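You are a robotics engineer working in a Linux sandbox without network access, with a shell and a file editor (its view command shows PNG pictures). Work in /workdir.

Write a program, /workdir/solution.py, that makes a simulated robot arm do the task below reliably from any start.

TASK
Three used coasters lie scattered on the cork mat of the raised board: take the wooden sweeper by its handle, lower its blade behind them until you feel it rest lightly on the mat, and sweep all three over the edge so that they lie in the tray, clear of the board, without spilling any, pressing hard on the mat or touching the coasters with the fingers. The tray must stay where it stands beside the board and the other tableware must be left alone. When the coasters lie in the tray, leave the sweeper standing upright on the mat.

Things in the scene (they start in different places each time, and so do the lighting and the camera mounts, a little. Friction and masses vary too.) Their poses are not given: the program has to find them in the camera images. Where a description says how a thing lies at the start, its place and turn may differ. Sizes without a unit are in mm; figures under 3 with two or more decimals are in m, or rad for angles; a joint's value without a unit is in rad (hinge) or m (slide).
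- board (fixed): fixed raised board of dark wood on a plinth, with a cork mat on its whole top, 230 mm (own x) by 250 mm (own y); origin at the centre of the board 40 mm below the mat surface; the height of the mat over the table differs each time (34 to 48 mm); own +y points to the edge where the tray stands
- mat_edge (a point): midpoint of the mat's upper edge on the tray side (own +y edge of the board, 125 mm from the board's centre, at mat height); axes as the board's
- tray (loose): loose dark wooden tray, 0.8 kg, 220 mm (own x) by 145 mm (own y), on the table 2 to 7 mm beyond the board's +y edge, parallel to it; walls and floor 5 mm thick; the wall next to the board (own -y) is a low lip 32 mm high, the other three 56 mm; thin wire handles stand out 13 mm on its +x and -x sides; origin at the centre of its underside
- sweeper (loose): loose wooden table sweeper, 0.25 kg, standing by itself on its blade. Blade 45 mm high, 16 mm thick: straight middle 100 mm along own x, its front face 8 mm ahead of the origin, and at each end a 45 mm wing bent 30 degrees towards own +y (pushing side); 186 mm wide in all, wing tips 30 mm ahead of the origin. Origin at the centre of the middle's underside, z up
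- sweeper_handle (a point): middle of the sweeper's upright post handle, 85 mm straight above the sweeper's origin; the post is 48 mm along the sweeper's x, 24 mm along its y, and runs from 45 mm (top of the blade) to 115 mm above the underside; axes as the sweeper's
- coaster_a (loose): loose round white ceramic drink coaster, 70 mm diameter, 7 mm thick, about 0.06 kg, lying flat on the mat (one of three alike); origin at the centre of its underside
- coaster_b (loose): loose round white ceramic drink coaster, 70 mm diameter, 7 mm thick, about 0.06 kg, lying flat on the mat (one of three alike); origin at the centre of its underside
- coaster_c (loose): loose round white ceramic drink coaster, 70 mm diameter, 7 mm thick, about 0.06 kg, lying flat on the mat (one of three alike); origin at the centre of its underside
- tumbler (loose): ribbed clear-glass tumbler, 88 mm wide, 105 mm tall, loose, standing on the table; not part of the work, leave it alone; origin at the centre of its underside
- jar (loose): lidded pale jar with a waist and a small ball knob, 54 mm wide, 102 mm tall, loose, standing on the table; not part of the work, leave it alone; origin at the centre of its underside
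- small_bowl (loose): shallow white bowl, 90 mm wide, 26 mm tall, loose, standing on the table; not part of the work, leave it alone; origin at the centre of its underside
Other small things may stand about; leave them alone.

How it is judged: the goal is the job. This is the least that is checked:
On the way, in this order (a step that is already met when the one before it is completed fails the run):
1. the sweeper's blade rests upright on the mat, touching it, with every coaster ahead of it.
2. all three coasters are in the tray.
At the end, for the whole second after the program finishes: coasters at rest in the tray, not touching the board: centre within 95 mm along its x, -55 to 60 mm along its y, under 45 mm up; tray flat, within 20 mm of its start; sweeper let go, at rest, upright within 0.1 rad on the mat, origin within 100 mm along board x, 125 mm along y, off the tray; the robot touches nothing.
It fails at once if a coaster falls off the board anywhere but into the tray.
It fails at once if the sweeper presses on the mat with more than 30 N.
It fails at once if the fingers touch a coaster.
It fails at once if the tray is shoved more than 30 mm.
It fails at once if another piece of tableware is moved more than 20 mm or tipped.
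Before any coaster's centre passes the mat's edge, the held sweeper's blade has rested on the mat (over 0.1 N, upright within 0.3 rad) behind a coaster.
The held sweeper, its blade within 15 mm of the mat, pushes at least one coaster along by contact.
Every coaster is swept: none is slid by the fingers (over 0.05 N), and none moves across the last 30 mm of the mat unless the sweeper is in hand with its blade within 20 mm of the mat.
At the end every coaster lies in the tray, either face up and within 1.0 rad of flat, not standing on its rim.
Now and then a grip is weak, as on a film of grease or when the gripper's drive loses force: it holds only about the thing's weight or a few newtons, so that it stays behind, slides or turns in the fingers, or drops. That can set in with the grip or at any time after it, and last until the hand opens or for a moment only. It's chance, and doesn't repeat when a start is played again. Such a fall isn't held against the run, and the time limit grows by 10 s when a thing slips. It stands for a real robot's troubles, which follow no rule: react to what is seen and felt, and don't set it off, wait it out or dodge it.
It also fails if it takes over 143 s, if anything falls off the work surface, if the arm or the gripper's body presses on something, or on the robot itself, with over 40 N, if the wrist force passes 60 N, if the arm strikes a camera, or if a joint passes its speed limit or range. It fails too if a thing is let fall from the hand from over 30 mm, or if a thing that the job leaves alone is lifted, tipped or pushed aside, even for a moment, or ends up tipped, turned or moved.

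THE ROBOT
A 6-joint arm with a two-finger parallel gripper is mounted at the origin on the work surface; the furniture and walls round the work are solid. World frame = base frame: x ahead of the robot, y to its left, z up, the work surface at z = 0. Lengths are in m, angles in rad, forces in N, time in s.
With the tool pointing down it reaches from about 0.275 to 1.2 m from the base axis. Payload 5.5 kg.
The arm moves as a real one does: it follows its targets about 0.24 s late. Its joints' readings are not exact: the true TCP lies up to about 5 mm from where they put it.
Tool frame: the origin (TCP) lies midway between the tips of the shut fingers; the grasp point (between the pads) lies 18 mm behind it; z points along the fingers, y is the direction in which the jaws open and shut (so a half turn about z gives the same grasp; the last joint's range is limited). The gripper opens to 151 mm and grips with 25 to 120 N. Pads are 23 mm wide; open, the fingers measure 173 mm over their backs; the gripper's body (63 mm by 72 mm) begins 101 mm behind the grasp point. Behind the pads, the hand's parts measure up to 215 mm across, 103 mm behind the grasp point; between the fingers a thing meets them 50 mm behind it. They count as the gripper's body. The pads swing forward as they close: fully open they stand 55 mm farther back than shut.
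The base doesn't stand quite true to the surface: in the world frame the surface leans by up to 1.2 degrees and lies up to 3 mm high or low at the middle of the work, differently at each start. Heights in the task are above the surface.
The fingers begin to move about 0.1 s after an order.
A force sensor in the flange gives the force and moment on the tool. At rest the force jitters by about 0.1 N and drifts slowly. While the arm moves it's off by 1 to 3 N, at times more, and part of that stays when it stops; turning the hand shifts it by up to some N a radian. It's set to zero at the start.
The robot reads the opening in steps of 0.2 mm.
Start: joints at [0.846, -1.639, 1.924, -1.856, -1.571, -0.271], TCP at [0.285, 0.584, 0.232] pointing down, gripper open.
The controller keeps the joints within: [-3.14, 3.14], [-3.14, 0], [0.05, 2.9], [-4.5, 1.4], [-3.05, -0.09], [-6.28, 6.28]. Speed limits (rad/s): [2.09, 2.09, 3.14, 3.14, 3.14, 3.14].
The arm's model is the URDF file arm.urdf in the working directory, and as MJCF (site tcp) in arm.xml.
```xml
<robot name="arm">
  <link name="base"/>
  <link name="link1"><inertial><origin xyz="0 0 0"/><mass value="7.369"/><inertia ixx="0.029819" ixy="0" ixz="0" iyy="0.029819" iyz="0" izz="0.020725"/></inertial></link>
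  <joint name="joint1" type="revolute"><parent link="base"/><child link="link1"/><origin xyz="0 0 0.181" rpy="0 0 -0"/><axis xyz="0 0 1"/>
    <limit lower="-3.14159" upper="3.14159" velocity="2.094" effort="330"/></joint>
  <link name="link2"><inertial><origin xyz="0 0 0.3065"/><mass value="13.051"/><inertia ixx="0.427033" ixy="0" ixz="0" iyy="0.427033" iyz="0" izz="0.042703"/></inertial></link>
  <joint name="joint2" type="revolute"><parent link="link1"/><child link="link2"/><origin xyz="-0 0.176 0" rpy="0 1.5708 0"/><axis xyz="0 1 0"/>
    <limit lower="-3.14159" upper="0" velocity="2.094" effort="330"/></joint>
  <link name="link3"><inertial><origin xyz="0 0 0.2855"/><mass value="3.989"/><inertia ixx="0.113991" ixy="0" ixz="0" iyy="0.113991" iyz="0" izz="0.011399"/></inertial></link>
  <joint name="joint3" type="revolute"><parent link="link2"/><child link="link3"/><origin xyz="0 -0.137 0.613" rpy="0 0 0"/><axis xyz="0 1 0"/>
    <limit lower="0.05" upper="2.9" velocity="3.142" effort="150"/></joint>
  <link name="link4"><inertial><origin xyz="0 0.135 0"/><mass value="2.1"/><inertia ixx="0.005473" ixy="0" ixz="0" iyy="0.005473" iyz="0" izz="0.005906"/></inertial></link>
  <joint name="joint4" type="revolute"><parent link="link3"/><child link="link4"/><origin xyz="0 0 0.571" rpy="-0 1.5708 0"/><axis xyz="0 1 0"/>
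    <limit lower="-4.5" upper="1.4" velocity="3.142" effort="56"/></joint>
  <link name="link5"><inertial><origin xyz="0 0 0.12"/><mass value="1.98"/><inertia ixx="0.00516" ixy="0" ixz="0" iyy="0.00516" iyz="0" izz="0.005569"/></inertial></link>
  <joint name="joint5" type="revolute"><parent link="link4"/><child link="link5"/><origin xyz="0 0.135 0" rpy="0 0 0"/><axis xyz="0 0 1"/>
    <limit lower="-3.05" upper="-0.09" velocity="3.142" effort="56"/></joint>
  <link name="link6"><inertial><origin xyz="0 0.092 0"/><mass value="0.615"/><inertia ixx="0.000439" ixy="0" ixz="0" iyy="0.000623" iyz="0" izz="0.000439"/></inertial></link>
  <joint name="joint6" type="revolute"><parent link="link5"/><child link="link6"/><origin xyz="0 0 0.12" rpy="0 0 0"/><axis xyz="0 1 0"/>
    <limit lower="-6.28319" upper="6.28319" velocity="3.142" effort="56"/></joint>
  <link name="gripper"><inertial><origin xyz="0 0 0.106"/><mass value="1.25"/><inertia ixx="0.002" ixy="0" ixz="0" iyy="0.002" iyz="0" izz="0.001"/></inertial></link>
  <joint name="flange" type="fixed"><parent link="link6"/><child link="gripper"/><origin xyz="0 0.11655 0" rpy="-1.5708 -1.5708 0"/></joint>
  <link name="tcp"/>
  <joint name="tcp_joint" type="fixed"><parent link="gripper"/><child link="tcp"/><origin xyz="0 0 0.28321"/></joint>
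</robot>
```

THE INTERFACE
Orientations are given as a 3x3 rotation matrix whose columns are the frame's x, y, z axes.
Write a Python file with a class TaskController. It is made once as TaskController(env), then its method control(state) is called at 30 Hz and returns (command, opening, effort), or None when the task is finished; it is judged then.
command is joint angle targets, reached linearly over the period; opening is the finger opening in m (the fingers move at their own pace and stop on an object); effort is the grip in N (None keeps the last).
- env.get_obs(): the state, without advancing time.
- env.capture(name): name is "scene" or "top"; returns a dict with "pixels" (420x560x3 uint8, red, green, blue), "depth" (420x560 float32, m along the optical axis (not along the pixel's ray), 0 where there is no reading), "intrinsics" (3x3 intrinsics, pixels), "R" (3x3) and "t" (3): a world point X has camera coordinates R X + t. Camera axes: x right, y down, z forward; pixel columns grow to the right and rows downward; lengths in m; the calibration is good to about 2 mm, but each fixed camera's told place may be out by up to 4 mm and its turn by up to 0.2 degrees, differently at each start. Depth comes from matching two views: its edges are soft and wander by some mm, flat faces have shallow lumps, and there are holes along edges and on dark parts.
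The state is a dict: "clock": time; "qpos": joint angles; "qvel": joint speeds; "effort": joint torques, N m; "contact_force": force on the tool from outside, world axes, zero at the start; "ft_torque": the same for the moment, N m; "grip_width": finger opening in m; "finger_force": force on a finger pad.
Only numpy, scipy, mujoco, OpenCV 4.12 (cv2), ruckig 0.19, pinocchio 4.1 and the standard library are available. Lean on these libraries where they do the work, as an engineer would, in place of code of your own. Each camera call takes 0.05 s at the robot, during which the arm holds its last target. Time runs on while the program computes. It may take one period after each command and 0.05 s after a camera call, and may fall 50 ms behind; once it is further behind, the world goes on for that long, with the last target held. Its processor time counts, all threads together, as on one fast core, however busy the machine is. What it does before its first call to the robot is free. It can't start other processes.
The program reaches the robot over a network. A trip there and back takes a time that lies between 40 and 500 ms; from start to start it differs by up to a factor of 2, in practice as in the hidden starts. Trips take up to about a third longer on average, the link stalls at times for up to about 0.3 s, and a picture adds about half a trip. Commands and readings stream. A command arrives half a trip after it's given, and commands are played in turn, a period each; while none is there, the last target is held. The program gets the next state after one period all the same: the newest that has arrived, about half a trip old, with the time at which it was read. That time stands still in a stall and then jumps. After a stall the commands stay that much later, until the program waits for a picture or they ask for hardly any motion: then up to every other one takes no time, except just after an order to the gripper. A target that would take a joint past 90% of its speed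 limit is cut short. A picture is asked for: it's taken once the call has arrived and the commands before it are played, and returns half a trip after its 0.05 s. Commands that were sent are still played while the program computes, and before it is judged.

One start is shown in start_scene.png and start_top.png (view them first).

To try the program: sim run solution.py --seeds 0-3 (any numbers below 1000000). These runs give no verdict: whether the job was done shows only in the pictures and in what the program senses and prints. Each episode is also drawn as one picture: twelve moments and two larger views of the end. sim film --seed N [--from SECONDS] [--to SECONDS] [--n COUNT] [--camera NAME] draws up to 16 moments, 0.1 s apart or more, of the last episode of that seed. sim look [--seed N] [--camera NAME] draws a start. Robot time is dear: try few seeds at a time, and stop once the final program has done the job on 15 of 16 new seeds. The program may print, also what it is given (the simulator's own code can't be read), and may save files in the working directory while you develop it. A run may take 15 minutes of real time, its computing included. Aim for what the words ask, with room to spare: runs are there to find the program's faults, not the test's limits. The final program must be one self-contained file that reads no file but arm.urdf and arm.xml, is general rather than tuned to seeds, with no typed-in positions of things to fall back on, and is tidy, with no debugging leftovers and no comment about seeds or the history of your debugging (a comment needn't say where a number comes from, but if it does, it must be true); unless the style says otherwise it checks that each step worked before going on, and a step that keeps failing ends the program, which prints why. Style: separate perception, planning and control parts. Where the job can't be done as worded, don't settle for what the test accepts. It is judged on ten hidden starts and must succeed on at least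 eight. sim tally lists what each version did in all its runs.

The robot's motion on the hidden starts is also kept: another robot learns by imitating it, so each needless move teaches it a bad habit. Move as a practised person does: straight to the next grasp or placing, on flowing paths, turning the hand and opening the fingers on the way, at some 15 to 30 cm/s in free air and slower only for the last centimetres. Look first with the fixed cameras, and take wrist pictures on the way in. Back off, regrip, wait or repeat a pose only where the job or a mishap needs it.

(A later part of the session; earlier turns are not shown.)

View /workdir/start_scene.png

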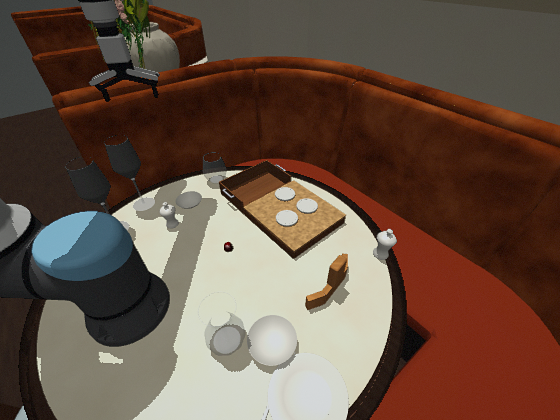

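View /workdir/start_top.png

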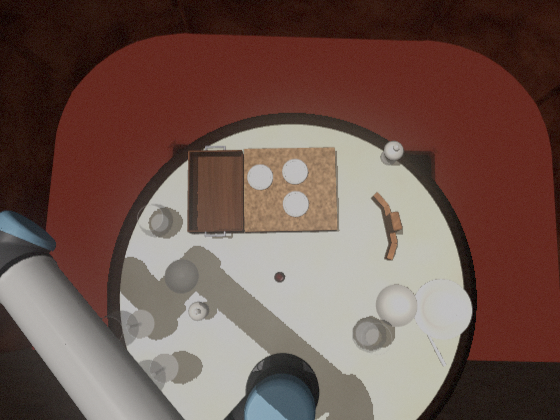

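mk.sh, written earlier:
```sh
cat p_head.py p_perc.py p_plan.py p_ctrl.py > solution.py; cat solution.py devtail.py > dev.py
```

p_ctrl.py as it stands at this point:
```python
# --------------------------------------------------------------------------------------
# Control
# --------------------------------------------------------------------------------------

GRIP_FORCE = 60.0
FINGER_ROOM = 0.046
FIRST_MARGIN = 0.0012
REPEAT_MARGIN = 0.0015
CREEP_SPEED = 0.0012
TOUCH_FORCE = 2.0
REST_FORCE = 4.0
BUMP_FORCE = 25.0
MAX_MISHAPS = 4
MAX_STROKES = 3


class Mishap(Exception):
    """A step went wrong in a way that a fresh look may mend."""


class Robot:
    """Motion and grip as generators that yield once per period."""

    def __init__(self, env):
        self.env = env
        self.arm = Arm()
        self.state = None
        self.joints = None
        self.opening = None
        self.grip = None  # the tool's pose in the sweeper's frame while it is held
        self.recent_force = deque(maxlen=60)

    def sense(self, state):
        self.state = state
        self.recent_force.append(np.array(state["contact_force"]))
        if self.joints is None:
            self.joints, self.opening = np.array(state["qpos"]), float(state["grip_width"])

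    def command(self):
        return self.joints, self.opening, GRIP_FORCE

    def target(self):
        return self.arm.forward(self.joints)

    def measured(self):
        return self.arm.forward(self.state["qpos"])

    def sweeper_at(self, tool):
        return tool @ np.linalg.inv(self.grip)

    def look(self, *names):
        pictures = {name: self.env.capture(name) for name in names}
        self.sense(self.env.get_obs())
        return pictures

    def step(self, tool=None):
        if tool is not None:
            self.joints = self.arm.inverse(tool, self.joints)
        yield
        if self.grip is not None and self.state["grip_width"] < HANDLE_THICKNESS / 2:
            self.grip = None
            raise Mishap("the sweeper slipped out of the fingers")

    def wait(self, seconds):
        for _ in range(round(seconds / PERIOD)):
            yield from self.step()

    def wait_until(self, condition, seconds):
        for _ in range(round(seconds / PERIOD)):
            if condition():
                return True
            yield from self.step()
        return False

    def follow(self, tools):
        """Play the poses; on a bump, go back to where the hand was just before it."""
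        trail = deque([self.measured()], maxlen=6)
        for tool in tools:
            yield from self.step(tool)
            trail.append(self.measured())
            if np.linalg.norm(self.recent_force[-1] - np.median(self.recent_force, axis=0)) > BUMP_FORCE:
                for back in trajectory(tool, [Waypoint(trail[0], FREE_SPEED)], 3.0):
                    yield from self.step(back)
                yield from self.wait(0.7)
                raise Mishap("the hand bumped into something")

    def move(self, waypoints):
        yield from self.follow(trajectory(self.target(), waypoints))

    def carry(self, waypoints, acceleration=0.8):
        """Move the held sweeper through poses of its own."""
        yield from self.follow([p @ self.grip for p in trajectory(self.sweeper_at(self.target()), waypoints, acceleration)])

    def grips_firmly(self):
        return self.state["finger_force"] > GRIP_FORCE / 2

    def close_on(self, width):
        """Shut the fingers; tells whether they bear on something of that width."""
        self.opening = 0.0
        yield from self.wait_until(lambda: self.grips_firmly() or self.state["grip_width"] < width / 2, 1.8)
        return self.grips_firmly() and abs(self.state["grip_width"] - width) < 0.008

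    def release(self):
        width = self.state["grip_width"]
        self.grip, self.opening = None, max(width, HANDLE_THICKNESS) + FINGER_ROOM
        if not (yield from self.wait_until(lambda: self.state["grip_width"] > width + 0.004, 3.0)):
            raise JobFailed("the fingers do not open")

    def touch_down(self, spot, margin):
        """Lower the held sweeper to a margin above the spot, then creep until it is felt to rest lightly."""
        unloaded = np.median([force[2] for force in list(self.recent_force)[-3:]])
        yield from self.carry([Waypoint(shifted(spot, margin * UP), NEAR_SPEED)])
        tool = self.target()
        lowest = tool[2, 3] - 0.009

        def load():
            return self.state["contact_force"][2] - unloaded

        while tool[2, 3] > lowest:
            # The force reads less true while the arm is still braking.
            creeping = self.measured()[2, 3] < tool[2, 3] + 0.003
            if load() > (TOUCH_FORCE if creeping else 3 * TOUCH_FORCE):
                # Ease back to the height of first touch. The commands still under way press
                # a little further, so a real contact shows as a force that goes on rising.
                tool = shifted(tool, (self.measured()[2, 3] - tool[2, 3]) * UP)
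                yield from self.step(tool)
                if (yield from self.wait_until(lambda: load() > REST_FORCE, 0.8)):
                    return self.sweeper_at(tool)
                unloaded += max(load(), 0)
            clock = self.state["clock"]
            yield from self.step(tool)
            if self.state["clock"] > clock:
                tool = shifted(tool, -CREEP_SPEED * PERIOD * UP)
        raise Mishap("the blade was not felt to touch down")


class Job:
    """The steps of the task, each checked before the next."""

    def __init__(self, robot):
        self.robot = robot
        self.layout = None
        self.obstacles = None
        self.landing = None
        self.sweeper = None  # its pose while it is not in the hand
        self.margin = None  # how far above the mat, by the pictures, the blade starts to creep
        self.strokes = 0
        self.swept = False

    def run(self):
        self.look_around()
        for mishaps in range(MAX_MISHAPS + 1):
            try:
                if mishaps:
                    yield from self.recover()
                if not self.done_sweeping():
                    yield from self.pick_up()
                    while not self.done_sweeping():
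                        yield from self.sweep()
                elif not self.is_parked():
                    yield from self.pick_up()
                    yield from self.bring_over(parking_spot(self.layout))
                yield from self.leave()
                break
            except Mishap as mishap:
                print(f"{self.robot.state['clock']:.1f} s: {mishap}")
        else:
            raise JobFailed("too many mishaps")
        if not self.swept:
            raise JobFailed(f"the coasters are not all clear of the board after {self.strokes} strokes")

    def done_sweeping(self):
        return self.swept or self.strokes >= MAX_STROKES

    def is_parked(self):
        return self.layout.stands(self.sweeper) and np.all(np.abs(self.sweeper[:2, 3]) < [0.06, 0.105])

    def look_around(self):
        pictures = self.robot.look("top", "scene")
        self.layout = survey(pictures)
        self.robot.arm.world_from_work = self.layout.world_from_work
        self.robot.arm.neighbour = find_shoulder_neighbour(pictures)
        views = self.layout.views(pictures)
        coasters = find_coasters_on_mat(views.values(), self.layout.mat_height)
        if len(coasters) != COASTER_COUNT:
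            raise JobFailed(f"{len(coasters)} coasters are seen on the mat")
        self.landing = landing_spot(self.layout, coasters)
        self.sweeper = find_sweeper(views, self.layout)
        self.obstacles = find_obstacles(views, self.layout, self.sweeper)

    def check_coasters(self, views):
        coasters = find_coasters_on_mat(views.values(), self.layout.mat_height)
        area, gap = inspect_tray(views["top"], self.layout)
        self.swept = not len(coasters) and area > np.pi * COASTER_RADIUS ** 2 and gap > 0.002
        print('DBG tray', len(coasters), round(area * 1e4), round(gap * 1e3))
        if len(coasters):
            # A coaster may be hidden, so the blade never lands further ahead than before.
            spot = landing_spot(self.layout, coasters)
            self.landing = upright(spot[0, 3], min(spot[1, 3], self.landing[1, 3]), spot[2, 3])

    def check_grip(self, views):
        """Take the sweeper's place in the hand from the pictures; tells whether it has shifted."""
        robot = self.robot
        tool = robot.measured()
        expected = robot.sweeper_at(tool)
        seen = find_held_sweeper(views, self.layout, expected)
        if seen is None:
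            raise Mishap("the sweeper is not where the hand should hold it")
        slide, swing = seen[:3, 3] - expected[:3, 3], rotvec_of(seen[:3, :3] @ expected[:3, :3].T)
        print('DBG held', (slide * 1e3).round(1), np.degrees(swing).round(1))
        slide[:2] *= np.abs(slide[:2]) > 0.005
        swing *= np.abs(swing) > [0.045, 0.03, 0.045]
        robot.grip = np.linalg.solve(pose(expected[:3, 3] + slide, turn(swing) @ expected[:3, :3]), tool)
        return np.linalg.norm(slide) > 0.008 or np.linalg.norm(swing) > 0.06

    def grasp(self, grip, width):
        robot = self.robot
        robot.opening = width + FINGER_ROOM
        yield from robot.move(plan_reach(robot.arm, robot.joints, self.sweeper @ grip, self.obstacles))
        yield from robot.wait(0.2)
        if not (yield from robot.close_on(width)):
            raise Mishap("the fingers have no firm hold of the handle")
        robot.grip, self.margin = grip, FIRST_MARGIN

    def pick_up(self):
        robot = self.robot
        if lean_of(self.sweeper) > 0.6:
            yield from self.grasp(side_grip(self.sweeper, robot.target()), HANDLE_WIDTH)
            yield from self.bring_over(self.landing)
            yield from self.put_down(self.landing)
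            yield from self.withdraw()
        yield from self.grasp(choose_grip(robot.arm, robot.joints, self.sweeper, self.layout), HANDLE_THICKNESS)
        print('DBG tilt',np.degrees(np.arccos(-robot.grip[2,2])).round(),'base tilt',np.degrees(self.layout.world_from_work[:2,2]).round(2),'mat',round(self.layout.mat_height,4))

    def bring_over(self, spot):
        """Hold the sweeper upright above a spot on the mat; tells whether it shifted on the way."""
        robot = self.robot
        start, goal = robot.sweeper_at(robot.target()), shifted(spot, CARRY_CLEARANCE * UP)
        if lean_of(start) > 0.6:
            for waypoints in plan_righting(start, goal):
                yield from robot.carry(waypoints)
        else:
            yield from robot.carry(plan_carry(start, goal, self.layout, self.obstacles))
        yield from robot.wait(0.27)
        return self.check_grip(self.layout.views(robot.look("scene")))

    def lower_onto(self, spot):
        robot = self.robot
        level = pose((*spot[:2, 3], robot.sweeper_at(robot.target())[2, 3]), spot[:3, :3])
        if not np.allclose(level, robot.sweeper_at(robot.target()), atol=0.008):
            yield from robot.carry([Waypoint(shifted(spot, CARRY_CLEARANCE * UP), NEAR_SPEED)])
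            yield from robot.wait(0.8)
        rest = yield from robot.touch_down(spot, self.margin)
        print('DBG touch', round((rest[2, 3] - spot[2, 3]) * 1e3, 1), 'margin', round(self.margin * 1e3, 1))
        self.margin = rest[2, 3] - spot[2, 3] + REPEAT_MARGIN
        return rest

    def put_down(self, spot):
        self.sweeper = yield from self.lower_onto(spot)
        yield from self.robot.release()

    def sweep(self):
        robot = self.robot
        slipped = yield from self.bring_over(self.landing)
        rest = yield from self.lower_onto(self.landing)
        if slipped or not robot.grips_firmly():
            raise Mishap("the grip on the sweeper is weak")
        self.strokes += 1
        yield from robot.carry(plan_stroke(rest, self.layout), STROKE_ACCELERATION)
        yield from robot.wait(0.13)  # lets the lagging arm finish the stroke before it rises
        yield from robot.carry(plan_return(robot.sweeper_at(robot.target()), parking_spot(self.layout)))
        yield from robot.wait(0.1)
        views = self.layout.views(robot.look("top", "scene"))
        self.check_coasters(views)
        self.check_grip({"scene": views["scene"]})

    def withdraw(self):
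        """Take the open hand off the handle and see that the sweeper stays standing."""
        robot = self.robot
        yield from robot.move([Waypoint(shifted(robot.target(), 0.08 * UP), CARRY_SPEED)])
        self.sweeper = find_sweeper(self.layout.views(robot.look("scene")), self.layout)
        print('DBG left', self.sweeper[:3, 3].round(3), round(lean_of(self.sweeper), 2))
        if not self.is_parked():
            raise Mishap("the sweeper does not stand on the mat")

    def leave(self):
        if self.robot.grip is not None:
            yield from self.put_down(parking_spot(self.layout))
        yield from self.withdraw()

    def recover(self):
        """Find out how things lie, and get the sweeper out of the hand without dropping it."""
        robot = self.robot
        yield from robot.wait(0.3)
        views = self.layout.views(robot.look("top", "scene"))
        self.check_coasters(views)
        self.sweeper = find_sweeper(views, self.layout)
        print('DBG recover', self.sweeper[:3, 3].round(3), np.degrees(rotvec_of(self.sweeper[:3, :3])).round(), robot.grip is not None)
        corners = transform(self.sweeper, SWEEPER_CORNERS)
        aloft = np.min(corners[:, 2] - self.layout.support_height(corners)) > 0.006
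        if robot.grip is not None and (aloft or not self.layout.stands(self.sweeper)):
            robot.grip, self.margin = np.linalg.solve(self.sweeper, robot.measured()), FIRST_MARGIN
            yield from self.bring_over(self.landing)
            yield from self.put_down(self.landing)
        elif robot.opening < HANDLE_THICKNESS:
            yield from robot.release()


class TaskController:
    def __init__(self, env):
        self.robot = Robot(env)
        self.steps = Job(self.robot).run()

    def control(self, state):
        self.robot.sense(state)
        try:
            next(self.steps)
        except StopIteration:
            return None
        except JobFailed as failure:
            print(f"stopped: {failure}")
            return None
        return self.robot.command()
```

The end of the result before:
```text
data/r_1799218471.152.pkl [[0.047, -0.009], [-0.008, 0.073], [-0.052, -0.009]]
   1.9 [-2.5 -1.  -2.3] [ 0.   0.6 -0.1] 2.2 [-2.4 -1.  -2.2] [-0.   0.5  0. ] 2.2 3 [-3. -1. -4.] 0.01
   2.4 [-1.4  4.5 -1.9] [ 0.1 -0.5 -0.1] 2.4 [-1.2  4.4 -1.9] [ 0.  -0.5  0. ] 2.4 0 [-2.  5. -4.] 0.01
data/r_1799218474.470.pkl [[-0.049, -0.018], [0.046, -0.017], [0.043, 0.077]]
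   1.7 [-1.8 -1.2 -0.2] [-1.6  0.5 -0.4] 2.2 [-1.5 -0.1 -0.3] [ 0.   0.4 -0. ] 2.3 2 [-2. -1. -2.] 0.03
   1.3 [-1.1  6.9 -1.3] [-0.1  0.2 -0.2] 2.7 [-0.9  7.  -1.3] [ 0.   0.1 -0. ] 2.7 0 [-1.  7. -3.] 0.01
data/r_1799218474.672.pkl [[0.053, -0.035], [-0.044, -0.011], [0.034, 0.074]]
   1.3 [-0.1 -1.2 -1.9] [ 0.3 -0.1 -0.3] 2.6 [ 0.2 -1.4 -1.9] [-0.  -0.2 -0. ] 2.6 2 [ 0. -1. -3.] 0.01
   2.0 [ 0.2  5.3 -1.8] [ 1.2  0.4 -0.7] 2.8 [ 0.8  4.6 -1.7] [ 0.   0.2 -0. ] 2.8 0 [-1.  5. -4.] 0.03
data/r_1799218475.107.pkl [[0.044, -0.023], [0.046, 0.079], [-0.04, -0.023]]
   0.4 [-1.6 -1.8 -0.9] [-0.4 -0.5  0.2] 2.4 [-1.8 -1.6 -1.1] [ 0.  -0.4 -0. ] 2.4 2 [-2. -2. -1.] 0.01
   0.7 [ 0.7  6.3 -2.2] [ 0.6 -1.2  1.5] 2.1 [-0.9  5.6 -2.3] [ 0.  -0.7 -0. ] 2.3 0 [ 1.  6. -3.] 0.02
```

```bash
cd /workdir; sed -i 's/FIRST_MARGIN = 0.0012/FIRST_MARGIN = 0.0008/; s/REPEAT_MARGIN = 0.0015/REPEAT_MARGIN = 0.0012/' p_ctrl.py; sh mk.sh; time sim run dev.py --seeds 10-17 | grep -v drawn
```

```text
seed 10: ran (22.83 s, 0.88 s of it while the program computed)
  peaks (forces smoothed over 0.04 s; joint_speed as a share of its limit): {'wrist_N': 13.97, 'joint_speed': 0.24}
  printed:
    DBG tilt 30.0 base tilt [ 0.76 -0.54] mat 0.0431
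    DBG held [ 2.2  2.2 -0.7] [ 1.1 -1.2  0.5]
    DBG touch 0.7 margin 0.8
    DBG tray 0 88 15
    DBG held [ 1.2  5.2 -0.9] [ 1.5 -0.9 -0.5]
    DBG touch 0.3 margin 1.9
    stopped: what is seen does not fit the sweeper's shape
    /workdir/data/r_1799218816.900.pkl end 20.22
seed 11: ran (23.55 s, 0.53 s of it while the program computed)
  peaks (forces smoothed over 0.04 s; joint_speed as a share of its limit): {'wrist_N': 12.15, 'joint_speed': 0.23}
  printed:
    DBG tilt 30.0 base tilt [-0.28  0.48] mat 0.0349
    DBG held [-3.7 -0.9 -2.3] [ 0.1 -1.   0. ]
    DBG touch -1.1 margin 0.8
    DBG tray 0 96 20
    DBG held [-2.   2.2 -0.9] [ 0.5 -0.2 -0. ]
    DBG touch -1.2 margin 0.1
    DBG left [ 0.005 -0.018  0.035] 0.0
    /workdir/data/r_1799218818.369.pkl end 21.07
seed 12: ran (28.39 s, 1.22 s of it while the program computed)
  peaks (forces smoothed over 0.04 s; joint_speed as a share of its limit): {'wrist_N': 22.96, 'joint_speed': 0.24}
  printed:
    DBG tilt 30.0 base tilt [-0.82  0.58] mat 0.0432
    DBG held [ 1.5 -1.7 -3. ] [-0.3 -0.4  0.1]
    DBG touch -1.5 margin 0.8
    DBG tray 0 101 20
    DBG held [3.3 4.5 0.1] [ 4.7 -1.1  0.8]
    DBG touch 0.9 margin -0.3
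    DBG left [ 0.009 -0.018  0.061] 0.03
    22.8 s: the sweeper does not stand on the mat
    DBG tray 0 101 20
    DBG recover [ 0.01  -0.018  0.045] [ 1. -2.  2.] False
    DBG left [ 0.005 -0.018  0.043] 0.0
    /workdir/data/r_1799218827.361.pkl end 26.01
seed 13: ran (23.25 s, 0.5 s of it while the program computed)
  peaks (forces smoothed over 0.04 s; joint_speed as a share of its limit): {'wrist_N': 11.06, 'joint_speed': 0.24}
  printed:
    DBG tilt 30.0 base tilt [ 0.59 -0.24] mat 0.0421
    DBG held [ 0.  -1.  -3.3] [ 0.1 -0.7  0.7]
    DBG touch -1.5 margin 0.8
    DBG tray 0 97 15
    DBG held [ 1.2  3.1 -0.3] [ 0.8 -0.9 -0.3]
    DBG touch -0.9 margin -0.3
    DBG left [ 0.009 -0.017  0.042] 0.0
    /workdir/data/r_1799218822.376.pkl end 20.8
seed 14: ran (23.91 s, 0.85 s of it while the program computed)
  peaks (forces smoothed over 0.04 s; joint_speed as a share of its limit): {'wrist_N': 9.7, 'joint_speed': 0.23}
  printed:
    DBG tilt 30.0 base tilt [-0.54  0.45] mat 0.0441
    DBG held [-1.1  3.4 -0.8] [-0.  -0.8  0.5]
    DBG touch 0.5 margin 0.8
    DBG tray 0 93 26
    DBG held [ 1.3  6.1 -1.2] [ 1.4 -1.3 -0.8]
    DBG touch -0.1 margin 1.7
    DBG left [ 0.004 -0.021  0.046] 0.03
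    /workdir/data/r_1799218866.516.pkl end 21.41
seed 15: ran (23.21 s, 0.52 s of it while the program computed)
  peaks (forces smoothed over 0.04 s; joint_speed as a share of its limit): {'wrist_N': 8.76, 'joint_speed': 0.23}
  printed:
    DBG tilt 30.0 base tilt [-0.15 -0.97] mat 0.0442
    DBG held [ 0.2 -1.1 -1.8] [-0.6 -0.7  0.6]
    DBG touch -0.9 margin 0.8
    DBG tray 0 98 23
    DBG held [ 1.4  4.  -1.1] [ 0.7 -0.8  0.7]
    DBG touch -1.3 margin 0.3
    DBG left [ 0.002 -0.016  0.044] 0.0
    /workdir/data/r_1799218874.433.pkl end 20.88
seed 16: ran (23.81 s, 0.46 s of it while the program computed)
  peaks (forces smoothed over 0.04 s; joint_speed as a share of its limit): {'wrist_N': 9.58, 'joint_speed': 0.25}
  printed:
    DBG tilt 30.0 base tilt [0.13 0.51] mat 0.0459
    DBG held [-0.1 -0.7 -1.2] [ 0.  -0.6  0.9]
    DBG touch -0.2 margin 0.8
    DBG tray 0 105 24
    DBG held [ 1.   2.7 -1.7] [ 1.  -1.4  0.4]
    DBG touch -0.9 margin 1.0
    DBG left [ 0.001 -0.018  0.046] 0.0
    /workdir/data/r_1799218875.227.pkl end 21.32
seed 17: ran (21.22 s, 0.56 s of it while the program computed)
  peaks (forces smoothed over 0.04 s; joint_speed as a share of its limit): {'wrist_N': 7.76, 'joint_speed': 0.24}
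  printed:
    DBG tilt 30.0 base tilt [-0.19 -0.88] mat 0.0399
    DBG held [-1.5  1.6 -4.9] [-0.1 -1.2  0.7]
    DBG touch 0.5 margin 0.8
    DBG tray 0 100 28
    DBG held [1.3 4.3 0.1] [-0.3 -2.7  0.1]
    DBG touch 1.1 margin 1.7
    DBG left [ 0.007 -0.016  0.04 ] 0.0
    /workdir/data/r_1799218873.138.pkl end 19.03
8 run

real	2m1.989s
user	0m0.030s
sys	0m0.014s
```

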